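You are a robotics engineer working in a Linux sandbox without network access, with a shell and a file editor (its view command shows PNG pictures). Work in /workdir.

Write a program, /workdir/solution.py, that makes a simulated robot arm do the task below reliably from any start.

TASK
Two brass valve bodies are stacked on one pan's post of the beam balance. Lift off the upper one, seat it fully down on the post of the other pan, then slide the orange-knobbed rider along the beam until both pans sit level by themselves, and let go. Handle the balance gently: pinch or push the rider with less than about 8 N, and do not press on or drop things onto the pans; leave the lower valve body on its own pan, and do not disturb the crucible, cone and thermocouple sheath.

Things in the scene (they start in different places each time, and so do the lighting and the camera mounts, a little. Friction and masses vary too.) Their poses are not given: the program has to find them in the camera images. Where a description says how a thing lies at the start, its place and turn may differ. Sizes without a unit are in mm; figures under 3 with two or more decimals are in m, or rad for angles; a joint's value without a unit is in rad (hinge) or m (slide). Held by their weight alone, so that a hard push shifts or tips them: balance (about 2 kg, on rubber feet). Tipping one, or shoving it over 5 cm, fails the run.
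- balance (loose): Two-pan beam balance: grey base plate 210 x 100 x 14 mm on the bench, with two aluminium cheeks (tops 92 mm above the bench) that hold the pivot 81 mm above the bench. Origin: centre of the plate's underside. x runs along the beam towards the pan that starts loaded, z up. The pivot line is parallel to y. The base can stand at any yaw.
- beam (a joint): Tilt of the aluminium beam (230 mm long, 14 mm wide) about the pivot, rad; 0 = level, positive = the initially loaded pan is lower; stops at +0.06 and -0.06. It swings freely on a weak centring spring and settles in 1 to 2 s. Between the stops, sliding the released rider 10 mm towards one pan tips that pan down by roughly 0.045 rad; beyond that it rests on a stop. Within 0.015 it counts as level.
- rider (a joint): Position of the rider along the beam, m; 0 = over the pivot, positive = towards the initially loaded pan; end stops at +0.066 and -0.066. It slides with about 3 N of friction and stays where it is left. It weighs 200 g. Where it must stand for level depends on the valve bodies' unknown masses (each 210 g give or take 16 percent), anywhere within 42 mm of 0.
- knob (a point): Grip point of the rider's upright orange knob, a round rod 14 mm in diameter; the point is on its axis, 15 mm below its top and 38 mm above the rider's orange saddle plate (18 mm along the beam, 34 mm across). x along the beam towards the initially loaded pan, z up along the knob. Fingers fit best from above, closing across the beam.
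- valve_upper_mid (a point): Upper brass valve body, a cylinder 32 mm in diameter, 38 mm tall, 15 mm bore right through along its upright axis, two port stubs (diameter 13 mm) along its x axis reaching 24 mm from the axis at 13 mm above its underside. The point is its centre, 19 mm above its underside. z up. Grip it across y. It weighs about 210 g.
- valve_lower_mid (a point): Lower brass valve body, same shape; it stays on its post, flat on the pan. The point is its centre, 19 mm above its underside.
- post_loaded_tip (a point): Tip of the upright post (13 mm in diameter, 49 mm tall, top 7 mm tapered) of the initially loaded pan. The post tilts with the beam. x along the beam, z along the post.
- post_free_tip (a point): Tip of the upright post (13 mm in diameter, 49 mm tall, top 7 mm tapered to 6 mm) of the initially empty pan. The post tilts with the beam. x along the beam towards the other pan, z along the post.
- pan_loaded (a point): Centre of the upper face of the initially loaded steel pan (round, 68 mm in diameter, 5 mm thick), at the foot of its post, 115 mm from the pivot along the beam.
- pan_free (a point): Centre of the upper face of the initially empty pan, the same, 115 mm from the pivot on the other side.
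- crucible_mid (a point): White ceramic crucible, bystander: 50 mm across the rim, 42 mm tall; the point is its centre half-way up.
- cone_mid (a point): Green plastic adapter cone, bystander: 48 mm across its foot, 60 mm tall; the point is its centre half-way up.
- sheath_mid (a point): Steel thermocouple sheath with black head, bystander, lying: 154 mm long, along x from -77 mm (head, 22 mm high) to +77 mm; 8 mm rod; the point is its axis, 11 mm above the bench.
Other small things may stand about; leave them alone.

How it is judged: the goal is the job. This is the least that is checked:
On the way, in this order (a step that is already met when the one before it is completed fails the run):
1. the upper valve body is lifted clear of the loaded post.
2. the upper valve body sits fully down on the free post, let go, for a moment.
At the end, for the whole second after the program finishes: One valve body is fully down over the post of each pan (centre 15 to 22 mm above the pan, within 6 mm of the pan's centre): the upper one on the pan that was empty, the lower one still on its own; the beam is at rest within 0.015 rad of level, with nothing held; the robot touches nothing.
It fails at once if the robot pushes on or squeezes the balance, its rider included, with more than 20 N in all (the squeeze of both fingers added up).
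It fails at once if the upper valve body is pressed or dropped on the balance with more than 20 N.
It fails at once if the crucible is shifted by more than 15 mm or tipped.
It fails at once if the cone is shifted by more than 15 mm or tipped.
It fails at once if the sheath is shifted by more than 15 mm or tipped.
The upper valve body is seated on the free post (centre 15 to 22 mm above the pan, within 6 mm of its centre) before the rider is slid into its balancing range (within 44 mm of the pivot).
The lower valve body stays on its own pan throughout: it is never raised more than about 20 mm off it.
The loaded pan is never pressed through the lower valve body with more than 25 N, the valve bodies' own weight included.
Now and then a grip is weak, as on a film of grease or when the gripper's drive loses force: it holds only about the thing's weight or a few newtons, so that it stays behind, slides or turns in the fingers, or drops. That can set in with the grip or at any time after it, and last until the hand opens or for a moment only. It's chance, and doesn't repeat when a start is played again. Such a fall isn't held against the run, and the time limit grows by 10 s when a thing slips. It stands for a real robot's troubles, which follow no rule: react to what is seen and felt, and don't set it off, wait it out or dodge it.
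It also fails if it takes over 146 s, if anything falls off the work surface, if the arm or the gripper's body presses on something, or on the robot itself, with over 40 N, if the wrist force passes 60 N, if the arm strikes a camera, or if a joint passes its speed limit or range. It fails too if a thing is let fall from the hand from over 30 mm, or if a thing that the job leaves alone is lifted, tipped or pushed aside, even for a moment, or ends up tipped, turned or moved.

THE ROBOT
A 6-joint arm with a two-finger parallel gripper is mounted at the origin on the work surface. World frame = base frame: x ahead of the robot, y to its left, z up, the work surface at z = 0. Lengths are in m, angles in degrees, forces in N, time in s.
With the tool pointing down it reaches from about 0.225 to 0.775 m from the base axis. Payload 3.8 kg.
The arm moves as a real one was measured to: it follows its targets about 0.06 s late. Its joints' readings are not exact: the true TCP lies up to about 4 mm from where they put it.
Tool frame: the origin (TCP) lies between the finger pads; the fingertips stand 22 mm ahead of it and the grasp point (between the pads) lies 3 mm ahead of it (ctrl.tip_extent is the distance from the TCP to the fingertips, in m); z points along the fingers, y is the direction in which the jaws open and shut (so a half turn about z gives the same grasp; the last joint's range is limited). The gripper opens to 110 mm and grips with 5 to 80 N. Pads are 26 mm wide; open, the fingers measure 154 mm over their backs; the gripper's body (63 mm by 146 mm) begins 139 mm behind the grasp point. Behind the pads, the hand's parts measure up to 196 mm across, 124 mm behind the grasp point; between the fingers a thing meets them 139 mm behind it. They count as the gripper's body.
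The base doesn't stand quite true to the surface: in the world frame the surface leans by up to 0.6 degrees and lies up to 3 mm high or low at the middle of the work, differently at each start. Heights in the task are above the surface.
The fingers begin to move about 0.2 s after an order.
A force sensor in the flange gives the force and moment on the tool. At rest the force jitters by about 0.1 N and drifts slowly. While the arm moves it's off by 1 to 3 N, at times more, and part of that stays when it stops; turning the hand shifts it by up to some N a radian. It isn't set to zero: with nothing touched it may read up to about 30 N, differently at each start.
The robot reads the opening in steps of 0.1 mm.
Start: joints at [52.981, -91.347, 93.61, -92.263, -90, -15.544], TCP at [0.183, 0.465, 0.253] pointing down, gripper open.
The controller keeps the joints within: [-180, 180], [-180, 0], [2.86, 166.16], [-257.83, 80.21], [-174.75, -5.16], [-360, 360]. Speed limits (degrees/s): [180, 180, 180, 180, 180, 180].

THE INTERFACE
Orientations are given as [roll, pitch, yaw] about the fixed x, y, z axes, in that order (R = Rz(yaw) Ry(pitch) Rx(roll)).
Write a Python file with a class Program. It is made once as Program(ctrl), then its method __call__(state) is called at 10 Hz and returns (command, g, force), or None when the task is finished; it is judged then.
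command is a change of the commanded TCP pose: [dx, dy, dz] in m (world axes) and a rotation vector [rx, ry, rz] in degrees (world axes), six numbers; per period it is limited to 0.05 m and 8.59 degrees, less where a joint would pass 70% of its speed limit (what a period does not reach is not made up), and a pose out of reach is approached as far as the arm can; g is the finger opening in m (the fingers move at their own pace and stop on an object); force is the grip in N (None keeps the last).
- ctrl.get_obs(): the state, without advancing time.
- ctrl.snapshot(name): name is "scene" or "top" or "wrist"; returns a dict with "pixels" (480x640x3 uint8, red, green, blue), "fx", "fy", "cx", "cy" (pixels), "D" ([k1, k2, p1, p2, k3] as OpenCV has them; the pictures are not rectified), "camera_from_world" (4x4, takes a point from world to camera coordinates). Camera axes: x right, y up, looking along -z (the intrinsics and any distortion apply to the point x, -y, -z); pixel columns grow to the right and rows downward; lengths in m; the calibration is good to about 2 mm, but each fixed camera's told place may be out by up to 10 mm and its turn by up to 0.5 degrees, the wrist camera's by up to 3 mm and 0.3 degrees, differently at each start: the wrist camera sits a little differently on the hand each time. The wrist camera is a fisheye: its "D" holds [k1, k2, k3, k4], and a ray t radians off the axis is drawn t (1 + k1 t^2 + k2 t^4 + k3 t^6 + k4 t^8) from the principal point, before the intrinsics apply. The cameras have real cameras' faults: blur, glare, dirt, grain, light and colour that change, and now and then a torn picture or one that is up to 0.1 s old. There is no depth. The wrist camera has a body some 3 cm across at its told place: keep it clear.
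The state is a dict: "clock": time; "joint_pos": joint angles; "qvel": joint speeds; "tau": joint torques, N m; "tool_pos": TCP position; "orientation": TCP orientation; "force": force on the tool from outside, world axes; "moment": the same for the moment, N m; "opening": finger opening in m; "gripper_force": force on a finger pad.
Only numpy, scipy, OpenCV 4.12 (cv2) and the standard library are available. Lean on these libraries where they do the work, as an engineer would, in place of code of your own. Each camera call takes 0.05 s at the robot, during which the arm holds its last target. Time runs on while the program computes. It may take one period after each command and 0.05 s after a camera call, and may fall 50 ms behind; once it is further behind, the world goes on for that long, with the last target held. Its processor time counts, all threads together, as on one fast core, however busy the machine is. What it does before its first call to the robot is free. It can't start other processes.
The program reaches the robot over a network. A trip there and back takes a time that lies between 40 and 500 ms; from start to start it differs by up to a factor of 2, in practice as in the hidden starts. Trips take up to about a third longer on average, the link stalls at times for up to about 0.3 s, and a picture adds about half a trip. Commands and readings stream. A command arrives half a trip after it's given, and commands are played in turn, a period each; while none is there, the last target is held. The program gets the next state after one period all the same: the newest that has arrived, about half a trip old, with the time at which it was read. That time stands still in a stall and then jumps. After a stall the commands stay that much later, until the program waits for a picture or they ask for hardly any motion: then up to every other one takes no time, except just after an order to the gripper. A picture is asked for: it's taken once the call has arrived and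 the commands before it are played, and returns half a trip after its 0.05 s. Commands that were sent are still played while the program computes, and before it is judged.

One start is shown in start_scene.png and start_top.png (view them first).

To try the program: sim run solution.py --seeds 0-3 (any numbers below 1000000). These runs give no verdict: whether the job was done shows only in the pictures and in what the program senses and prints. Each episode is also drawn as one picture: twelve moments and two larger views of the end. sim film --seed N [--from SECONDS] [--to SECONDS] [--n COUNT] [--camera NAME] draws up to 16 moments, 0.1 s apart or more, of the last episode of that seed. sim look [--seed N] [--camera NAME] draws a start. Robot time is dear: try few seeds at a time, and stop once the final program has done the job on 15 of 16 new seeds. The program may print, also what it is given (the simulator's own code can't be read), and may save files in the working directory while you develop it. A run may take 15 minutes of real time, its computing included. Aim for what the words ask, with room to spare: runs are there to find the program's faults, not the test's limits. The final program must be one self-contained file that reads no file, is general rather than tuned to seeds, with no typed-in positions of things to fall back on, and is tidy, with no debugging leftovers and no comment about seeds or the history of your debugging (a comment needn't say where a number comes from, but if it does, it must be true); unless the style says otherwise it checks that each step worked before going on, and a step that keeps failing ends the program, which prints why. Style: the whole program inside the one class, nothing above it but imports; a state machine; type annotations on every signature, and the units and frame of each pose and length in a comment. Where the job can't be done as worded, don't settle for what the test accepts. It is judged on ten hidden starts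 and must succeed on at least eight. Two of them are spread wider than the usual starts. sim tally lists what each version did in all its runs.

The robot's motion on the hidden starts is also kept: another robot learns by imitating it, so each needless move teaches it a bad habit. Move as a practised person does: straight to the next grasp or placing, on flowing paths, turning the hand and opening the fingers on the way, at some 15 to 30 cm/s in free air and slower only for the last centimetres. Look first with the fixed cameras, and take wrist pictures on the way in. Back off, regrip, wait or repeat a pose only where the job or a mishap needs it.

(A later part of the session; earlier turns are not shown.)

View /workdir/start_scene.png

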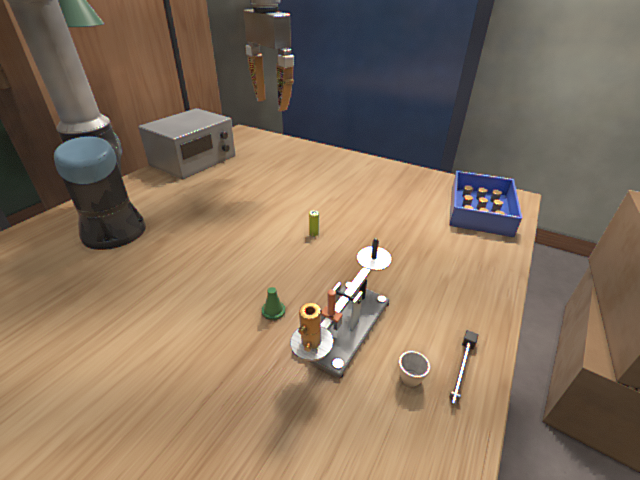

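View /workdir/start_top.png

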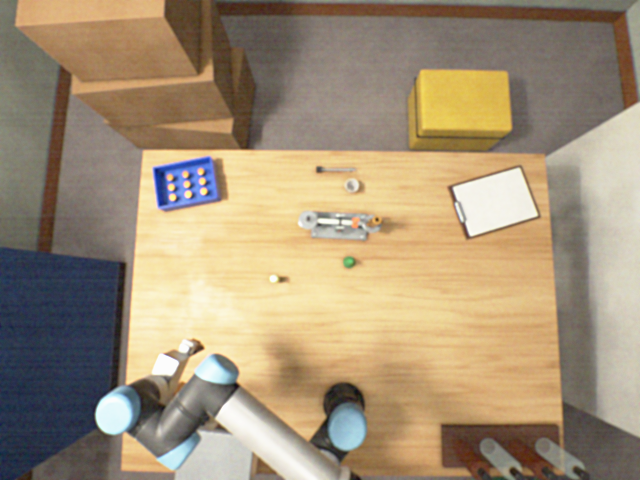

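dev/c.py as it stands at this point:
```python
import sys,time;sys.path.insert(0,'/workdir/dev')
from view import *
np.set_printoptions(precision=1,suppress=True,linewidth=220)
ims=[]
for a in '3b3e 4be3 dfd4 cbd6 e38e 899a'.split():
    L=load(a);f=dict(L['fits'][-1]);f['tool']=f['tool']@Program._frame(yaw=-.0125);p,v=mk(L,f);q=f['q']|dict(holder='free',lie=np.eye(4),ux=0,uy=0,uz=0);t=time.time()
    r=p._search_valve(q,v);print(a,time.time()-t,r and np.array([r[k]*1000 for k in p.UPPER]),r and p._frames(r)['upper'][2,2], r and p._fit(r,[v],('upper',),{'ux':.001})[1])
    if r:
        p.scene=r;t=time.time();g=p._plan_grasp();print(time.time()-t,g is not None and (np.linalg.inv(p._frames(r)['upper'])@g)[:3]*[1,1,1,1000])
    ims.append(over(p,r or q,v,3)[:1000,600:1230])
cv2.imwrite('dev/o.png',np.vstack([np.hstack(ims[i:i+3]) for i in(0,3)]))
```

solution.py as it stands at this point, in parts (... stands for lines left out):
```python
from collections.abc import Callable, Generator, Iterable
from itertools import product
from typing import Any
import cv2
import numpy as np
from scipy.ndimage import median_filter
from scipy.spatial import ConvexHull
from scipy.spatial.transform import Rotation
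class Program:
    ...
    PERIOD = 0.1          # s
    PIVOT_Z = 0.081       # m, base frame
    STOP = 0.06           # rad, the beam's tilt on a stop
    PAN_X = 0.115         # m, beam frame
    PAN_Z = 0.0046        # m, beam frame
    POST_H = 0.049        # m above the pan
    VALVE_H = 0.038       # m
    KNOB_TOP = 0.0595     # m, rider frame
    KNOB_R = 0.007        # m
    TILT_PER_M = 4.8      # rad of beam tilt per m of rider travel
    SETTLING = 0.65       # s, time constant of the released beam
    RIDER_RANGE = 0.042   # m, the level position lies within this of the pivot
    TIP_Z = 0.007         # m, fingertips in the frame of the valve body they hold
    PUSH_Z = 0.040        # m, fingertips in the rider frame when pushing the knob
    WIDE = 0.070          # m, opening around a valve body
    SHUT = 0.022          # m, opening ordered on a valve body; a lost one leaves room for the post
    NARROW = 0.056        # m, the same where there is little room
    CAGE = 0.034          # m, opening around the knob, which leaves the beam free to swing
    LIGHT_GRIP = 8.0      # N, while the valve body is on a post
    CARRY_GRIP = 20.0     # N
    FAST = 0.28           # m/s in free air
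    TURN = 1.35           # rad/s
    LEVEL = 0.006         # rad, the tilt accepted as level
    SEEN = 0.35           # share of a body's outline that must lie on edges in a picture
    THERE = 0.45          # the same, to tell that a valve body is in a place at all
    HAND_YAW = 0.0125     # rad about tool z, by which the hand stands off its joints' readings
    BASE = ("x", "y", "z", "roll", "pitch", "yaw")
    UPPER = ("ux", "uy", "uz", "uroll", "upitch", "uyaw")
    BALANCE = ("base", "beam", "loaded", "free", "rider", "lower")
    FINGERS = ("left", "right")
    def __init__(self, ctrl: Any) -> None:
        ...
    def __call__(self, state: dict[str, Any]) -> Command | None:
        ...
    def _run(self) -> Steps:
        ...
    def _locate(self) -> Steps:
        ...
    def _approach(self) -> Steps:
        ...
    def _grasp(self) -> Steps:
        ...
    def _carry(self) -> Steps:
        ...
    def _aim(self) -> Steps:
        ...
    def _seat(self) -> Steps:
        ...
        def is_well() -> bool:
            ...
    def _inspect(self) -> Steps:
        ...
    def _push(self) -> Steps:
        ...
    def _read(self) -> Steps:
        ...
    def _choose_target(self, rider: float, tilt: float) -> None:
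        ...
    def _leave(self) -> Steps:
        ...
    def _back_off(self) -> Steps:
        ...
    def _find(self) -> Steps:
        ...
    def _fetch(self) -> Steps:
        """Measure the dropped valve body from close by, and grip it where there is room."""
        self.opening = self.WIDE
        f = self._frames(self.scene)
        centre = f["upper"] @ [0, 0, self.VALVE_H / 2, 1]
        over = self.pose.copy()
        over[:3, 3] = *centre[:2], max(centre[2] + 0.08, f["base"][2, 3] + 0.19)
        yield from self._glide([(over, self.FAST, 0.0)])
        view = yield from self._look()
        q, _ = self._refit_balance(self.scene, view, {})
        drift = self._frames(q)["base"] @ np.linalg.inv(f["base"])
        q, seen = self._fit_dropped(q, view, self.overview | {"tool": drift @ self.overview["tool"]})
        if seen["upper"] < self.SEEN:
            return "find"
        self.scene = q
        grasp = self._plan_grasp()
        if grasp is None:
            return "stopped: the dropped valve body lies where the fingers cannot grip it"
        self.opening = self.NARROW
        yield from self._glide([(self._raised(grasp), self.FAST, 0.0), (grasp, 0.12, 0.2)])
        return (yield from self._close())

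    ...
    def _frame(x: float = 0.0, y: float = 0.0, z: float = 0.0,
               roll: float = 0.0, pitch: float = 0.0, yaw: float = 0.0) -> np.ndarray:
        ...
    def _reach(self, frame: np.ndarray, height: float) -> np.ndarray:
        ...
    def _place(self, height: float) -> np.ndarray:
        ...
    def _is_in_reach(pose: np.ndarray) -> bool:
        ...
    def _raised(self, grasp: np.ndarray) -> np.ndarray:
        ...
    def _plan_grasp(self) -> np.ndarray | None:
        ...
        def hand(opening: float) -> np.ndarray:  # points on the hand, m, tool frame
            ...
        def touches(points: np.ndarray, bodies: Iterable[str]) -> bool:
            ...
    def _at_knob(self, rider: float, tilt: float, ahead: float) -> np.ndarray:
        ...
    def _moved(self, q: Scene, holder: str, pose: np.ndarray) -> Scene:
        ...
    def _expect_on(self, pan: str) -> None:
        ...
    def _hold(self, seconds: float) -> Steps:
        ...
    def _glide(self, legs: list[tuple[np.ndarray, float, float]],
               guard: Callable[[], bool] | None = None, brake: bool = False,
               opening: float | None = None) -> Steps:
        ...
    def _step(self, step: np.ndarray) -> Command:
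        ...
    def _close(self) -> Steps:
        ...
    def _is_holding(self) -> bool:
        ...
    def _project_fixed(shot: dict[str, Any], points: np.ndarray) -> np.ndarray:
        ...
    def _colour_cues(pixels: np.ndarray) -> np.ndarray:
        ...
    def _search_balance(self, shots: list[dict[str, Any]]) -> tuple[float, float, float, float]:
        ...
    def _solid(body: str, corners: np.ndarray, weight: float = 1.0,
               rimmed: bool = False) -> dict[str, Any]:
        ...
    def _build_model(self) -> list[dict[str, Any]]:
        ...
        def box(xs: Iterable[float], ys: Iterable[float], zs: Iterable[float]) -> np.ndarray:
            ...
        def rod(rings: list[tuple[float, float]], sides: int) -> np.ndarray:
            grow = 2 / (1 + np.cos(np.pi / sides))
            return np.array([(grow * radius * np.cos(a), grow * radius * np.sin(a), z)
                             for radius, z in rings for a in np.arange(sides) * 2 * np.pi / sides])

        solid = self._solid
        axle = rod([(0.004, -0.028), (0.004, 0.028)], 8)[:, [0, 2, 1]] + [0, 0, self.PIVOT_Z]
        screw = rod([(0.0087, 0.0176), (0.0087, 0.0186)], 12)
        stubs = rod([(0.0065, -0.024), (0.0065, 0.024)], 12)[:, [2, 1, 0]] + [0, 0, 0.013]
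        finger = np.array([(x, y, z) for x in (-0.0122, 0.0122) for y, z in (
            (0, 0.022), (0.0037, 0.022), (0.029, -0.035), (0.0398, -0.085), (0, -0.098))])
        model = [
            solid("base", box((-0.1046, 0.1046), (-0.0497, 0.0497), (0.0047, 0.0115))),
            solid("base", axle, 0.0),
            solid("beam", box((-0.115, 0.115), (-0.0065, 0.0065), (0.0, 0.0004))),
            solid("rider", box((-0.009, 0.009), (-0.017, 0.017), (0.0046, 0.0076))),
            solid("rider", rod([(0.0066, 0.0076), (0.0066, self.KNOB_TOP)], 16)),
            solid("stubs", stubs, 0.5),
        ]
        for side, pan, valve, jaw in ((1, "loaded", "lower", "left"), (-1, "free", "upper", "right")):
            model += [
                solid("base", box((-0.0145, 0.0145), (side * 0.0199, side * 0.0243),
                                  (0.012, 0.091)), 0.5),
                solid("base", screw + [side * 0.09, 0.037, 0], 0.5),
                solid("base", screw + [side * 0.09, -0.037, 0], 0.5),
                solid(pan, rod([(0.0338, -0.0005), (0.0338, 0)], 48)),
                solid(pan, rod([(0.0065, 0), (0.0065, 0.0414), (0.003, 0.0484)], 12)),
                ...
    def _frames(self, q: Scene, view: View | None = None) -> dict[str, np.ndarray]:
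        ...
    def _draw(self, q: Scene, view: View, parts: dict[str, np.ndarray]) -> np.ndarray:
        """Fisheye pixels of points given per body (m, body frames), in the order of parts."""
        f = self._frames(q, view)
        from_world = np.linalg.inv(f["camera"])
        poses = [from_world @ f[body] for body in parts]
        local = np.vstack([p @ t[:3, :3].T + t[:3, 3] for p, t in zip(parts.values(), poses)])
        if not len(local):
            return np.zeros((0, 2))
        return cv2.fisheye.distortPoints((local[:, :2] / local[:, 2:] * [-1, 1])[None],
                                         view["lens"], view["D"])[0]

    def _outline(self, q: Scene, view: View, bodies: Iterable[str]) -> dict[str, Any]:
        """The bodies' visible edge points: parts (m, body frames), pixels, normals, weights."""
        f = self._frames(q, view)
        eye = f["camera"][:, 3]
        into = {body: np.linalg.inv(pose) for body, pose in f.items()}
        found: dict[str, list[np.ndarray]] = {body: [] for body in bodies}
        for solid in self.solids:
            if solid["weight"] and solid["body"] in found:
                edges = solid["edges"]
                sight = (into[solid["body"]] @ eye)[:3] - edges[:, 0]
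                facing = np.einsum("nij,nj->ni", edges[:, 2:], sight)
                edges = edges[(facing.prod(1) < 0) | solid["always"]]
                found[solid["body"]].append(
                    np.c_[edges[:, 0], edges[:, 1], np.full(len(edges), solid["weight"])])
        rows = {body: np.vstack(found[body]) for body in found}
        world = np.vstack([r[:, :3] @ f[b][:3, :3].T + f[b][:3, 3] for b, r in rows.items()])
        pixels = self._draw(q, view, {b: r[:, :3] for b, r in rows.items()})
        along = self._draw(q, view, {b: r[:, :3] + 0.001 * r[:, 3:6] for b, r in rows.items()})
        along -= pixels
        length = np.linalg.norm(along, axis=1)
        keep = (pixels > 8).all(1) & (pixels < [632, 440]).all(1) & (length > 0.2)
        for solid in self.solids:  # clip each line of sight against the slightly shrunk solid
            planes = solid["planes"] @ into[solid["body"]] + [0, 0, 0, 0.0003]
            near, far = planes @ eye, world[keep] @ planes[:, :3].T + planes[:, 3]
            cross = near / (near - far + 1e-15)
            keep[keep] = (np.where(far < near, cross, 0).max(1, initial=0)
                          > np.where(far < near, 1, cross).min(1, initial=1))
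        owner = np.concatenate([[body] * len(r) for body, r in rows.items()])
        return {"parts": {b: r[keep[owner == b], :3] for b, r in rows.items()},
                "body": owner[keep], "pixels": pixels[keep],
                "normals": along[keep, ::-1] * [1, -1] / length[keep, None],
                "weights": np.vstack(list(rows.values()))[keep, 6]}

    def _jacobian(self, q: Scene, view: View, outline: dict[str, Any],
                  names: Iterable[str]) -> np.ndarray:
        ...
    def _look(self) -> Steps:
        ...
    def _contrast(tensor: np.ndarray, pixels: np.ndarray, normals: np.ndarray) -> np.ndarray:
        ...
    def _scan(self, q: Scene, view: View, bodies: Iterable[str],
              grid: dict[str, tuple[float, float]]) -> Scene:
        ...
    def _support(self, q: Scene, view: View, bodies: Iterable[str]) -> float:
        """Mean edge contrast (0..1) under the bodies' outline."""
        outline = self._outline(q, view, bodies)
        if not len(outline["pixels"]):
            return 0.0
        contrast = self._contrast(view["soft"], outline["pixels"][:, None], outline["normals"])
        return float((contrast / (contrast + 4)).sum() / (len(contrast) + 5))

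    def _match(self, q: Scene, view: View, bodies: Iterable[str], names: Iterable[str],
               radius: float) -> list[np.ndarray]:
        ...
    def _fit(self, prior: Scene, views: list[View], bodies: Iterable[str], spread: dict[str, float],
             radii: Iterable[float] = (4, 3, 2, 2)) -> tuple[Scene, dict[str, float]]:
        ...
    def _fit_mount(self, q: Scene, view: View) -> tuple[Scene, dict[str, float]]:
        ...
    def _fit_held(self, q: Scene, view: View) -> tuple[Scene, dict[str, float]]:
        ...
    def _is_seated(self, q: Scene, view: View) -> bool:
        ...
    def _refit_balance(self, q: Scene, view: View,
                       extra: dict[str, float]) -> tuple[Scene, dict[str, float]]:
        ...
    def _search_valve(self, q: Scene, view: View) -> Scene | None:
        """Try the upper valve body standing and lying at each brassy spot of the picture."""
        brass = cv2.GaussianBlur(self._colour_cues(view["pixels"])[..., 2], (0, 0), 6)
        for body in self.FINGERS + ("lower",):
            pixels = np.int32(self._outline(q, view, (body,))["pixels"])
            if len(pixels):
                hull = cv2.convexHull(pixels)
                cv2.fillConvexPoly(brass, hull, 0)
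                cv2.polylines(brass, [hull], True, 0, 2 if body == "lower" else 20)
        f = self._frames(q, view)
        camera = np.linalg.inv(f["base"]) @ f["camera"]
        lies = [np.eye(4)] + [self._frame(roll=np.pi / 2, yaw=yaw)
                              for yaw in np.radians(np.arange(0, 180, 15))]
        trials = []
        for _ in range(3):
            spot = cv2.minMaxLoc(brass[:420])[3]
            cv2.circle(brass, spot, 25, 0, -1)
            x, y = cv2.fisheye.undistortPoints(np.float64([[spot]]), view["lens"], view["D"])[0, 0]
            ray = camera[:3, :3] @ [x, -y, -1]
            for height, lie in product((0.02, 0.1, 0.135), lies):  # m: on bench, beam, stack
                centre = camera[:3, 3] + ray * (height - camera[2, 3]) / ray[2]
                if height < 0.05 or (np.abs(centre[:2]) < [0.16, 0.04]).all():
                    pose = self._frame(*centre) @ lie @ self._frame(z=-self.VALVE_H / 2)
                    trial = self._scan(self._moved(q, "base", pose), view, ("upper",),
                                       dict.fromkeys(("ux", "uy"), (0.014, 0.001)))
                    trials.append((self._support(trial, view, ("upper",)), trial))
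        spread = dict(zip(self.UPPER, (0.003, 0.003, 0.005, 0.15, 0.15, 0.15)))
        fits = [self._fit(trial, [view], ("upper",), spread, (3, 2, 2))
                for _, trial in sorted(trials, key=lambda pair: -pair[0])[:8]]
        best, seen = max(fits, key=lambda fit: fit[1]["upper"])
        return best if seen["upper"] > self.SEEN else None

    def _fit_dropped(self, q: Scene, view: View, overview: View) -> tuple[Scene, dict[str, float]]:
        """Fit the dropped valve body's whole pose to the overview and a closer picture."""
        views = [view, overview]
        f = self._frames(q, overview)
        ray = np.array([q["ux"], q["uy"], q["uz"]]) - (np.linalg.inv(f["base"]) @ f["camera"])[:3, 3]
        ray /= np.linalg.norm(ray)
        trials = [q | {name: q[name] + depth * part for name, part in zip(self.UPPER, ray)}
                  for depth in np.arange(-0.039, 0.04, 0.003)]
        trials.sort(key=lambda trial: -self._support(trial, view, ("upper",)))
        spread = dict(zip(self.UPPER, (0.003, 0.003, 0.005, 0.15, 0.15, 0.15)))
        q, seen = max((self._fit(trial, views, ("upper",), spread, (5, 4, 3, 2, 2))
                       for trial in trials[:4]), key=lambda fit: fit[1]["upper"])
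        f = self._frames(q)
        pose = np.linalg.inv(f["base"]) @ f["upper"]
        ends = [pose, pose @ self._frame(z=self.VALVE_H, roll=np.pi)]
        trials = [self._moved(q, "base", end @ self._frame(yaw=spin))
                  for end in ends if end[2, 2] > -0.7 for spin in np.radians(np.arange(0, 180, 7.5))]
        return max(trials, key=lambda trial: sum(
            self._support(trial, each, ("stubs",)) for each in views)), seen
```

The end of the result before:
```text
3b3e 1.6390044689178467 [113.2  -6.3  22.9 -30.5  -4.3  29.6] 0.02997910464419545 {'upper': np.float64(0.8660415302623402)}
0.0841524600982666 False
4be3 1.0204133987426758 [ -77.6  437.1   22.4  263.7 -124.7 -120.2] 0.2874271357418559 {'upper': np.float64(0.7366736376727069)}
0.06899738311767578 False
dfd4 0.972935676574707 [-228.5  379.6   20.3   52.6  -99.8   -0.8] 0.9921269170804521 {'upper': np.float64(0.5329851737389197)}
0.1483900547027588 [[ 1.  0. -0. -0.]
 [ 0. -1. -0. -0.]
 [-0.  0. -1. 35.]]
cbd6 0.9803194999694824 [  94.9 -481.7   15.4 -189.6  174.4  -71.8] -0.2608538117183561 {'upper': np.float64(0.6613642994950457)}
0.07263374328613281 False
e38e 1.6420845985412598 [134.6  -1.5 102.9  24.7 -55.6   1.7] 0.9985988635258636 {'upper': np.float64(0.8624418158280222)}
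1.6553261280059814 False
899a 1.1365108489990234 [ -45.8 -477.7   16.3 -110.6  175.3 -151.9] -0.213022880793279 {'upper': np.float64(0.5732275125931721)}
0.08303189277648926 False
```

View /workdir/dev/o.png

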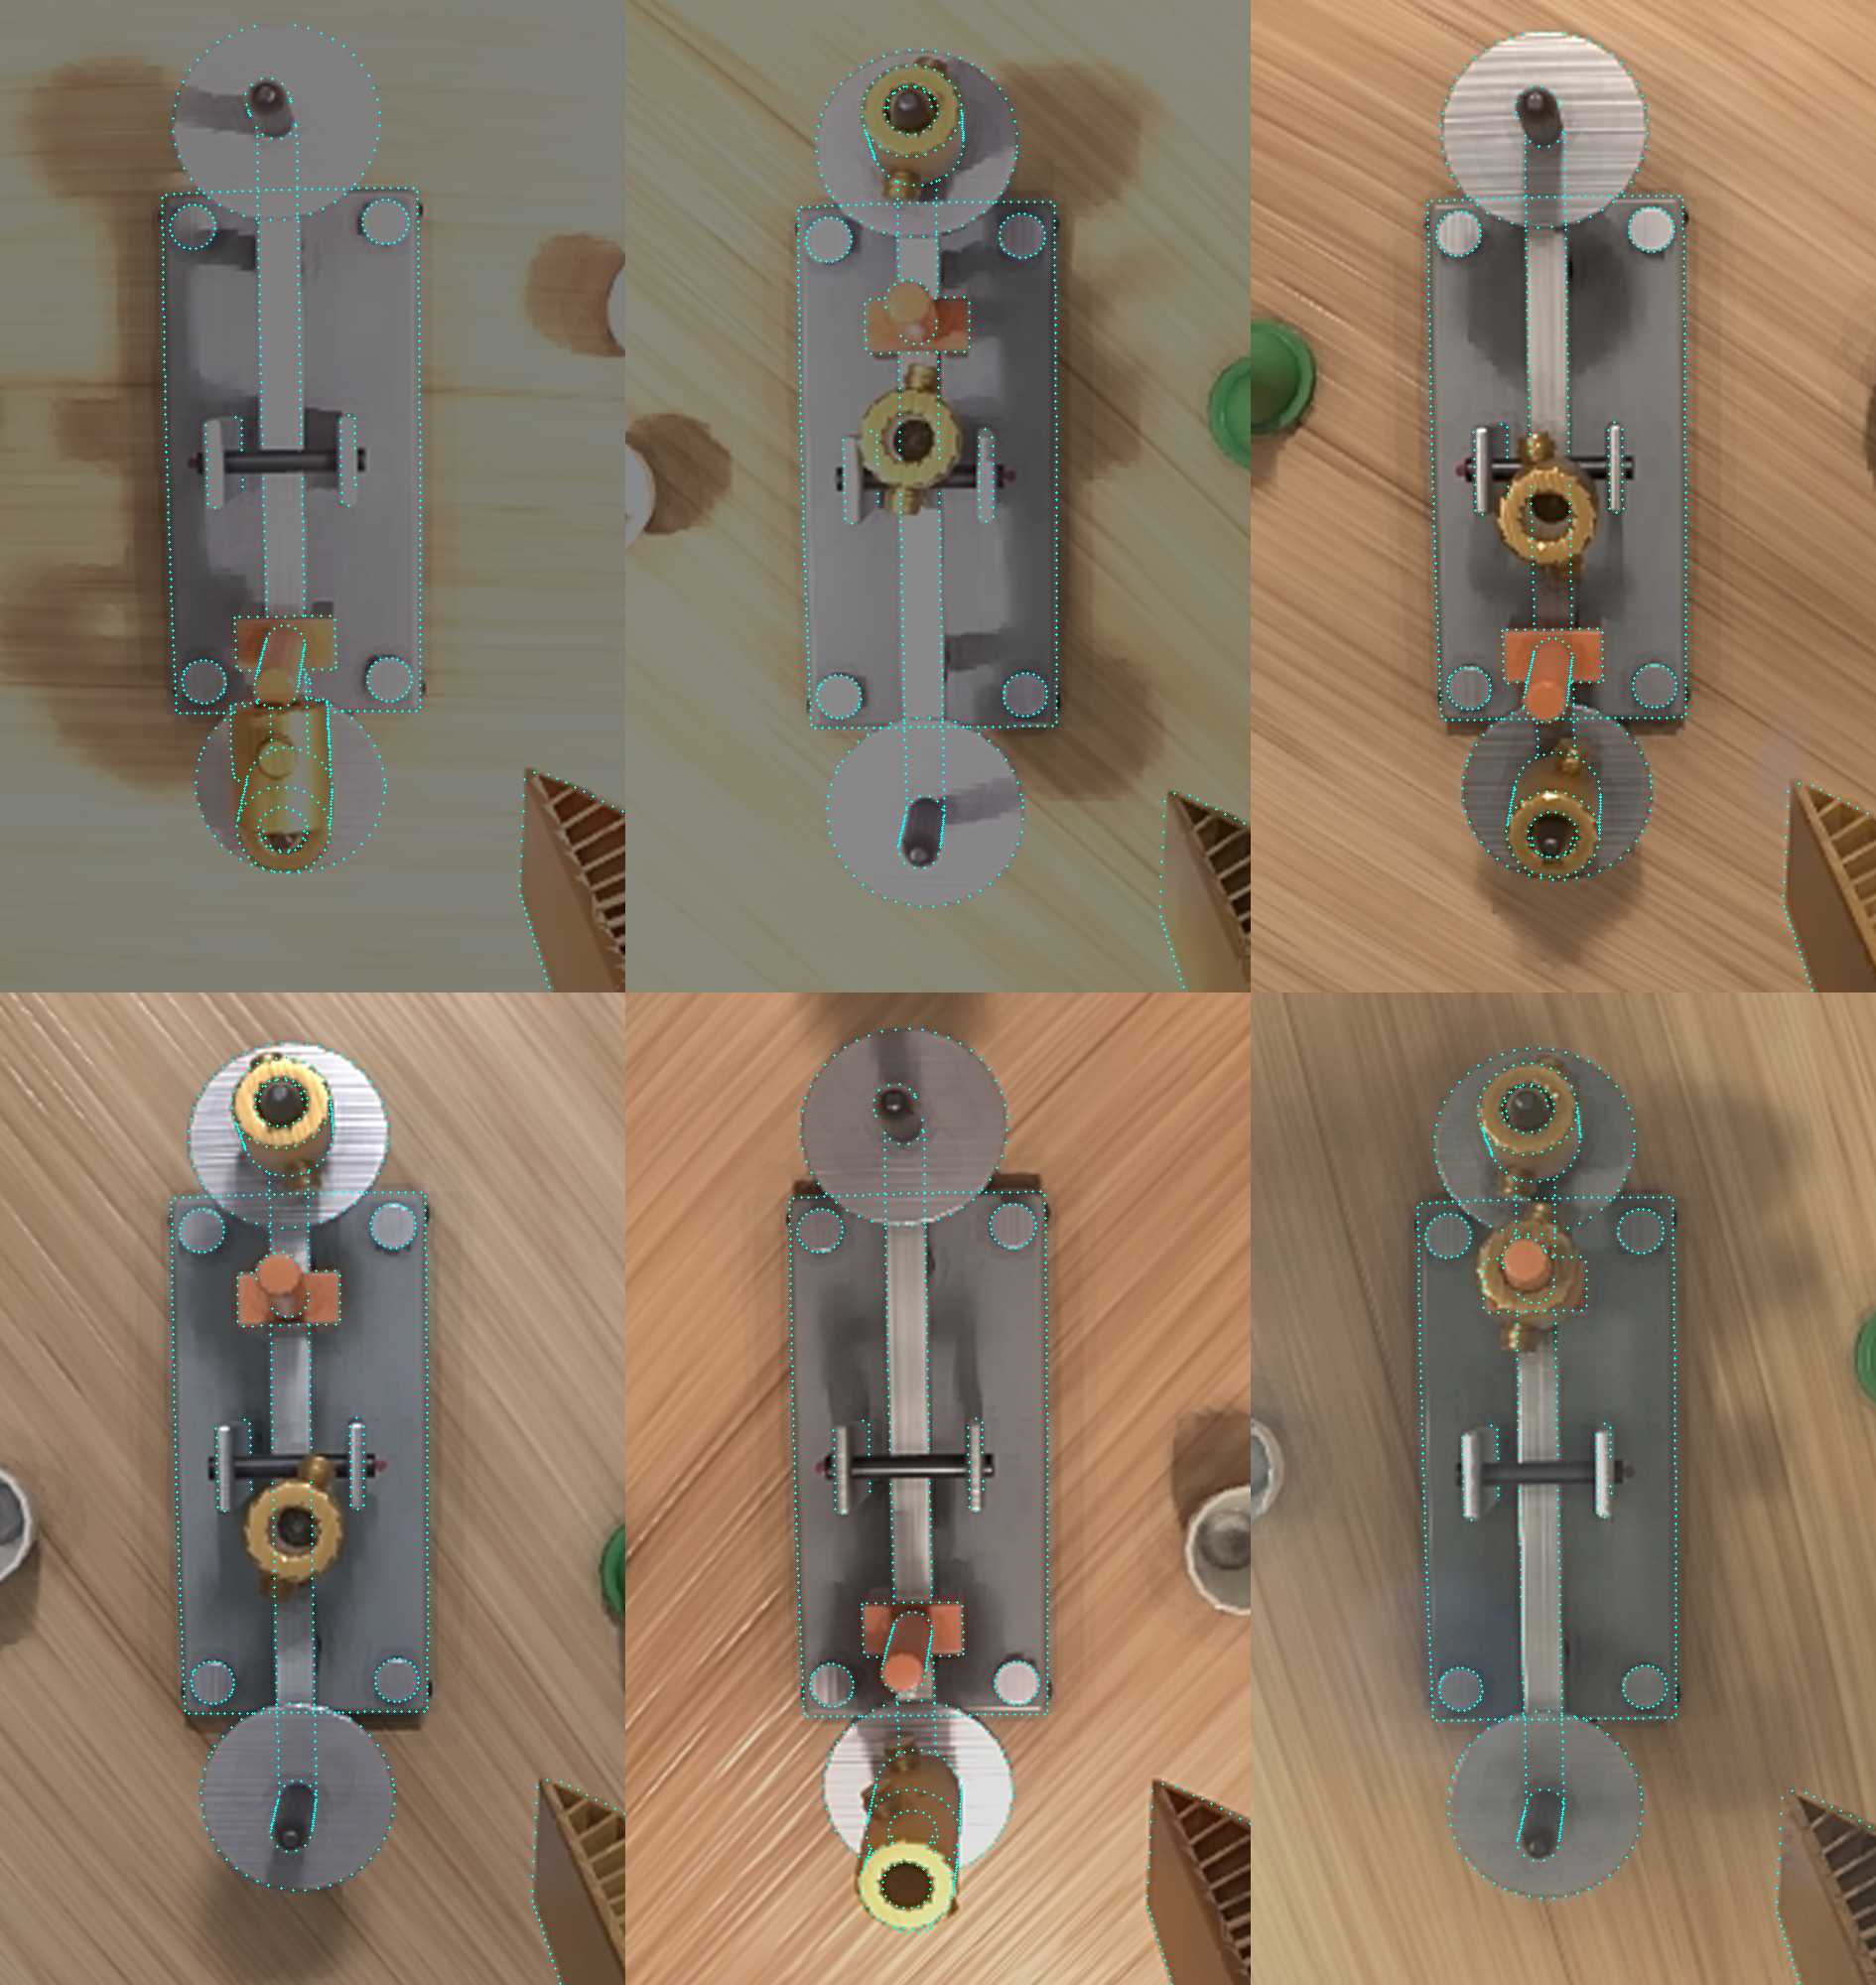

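```bash
cd /workdir; python3 - <<'E'
s=open('solution.py').read()
def R(a,b):
    global s
    assert a in s,a
    s=s.replace(a,b)
R('''            solid("rider", box(''','''            solid("beam", box((-0.115, 0.115), (-0.0065, 0.0065), (-0.01, 0.0)), 0.0),\n            solid("rider", box(''')
R('''                solid(pan, rod([(0.0065, 0)''','''                solid(pan, rod([(0.033, -0.005), (0.0338, 0)], 16), 0.0),\n                solid(pan, rod([(0.0065, 0)''')
R("(0.033, -0.005), (0.0338, 0)], 16)","(0.032, -0.005), (0.0335, 0)], 24)")
R("(len(contrast) + 5)","(len(contrast) + 25)")
R('''        f = self._frames(q, view)
        camera = np.linalg.inv(f["base"]) @ f["camera"]
''','''        f = self._frames(q, view)
        around = np.array([(0.3 * np.cos(a), 0.25 * np.sin(a), 0.0) for a in np.arange(0, 6.3, 0.2)])
        border = np.int32(self._draw(q, view, {"base": around}))
        brass *= cv2.fillPoly(np.zeros_like(brass), [border], 1)
        camera = np.linalg.inv(f["base"]) @ f["camera"]
''')
R('''best, seen = max(fits, key=lambda fit: fit[1]["upper"])''','''best, seen = max(fits, key=lambda fit: self._support(fit[0], view, ("upper",)))''')
R("np.arange(-0.039, 0.04, 0.003)","np.arange(-0.09, 0.091, 0.003)")
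R('''        q, seen = max((self._fit(trial, views, ("upper",), spread, (5, 4, 3, 2, 2))
                       for trial in trials[:4]), key=lambda fit: fit[1]["upper"])''','''        fits = [self._fit(trial, views, ("upper",), spread, (5, 4, 3, 2, 2)) for trial in trials[:5]]
        q, seen = max(fits, key=lambda fit: self._support(fit[0], view, ("upper",)))''')
R('f["base"][2, 3] + 0.19)','f["base"][2, 3] + 0.21)')
open('solution.py','w').write(s)
E
python3 dev/c.py
```

View /workdir/dev/o.png

```text
3b3e 1.6315059661865234 [ 92.2   0.3 127.1 -26.2 -98.   26.3] 0.096736497406203 {'upper': np.float64(0.6273540150035511)}
0.06259751319885254 False
4be3 2.2567811012268066 [13.1  1.7 96.2 14.3 25.2 -0.2] 0.9995621618216844 {'upper': np.float64(0.8110945916944935)}
0.4013068675994873 [[-1.  0. -0.  0.]
 [ 0.  1.  0.  0.]
 [ 0.  0. -1. 42.]]
dfd4 2.427598714828491 [ 14.8  -0.3  93.1 -24.1 -63.   -0.2] 0.996750052238086 {'upper': np.float64(0.9159902375319908)}
0.29553818702697754 [[ 1.  0.  0. -0.]
 [ 0. -1. -0. -0.]
 [ 0.  0. -1. 42.]]
cbd6 2.682014226913452 [-15.2  -4.  112.3 -76.8 -99.6  43.6] 0.9932660930473061 {'upper': np.float64(0.5566710181858229)}
0.2812168598175049 [[-1.  0.  0.  0.]
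 [ 0.  1.  0. -0.]
 [-0.  0. -1. 35.]]
e38e 2.115621328353882 [120.1  -0.2 129.1   0.4 147.4  -1.5] 0.9885295979948329 {'upper': np.float64(0.8261195722832737)}
0.23077034950256348 [[ 1. -0.  0. -0.]
 [ 0. -1. -0. -0.]
 [-0.  0. -1. 35.]]
899a 2.3845276832580566 [  40.4 -139.2   22.   -96.8  -51.7  -13.7] 0.10330443209368646 {'upper': np.float64(0.4013039552712742)}
0.06989812850952148 False
```

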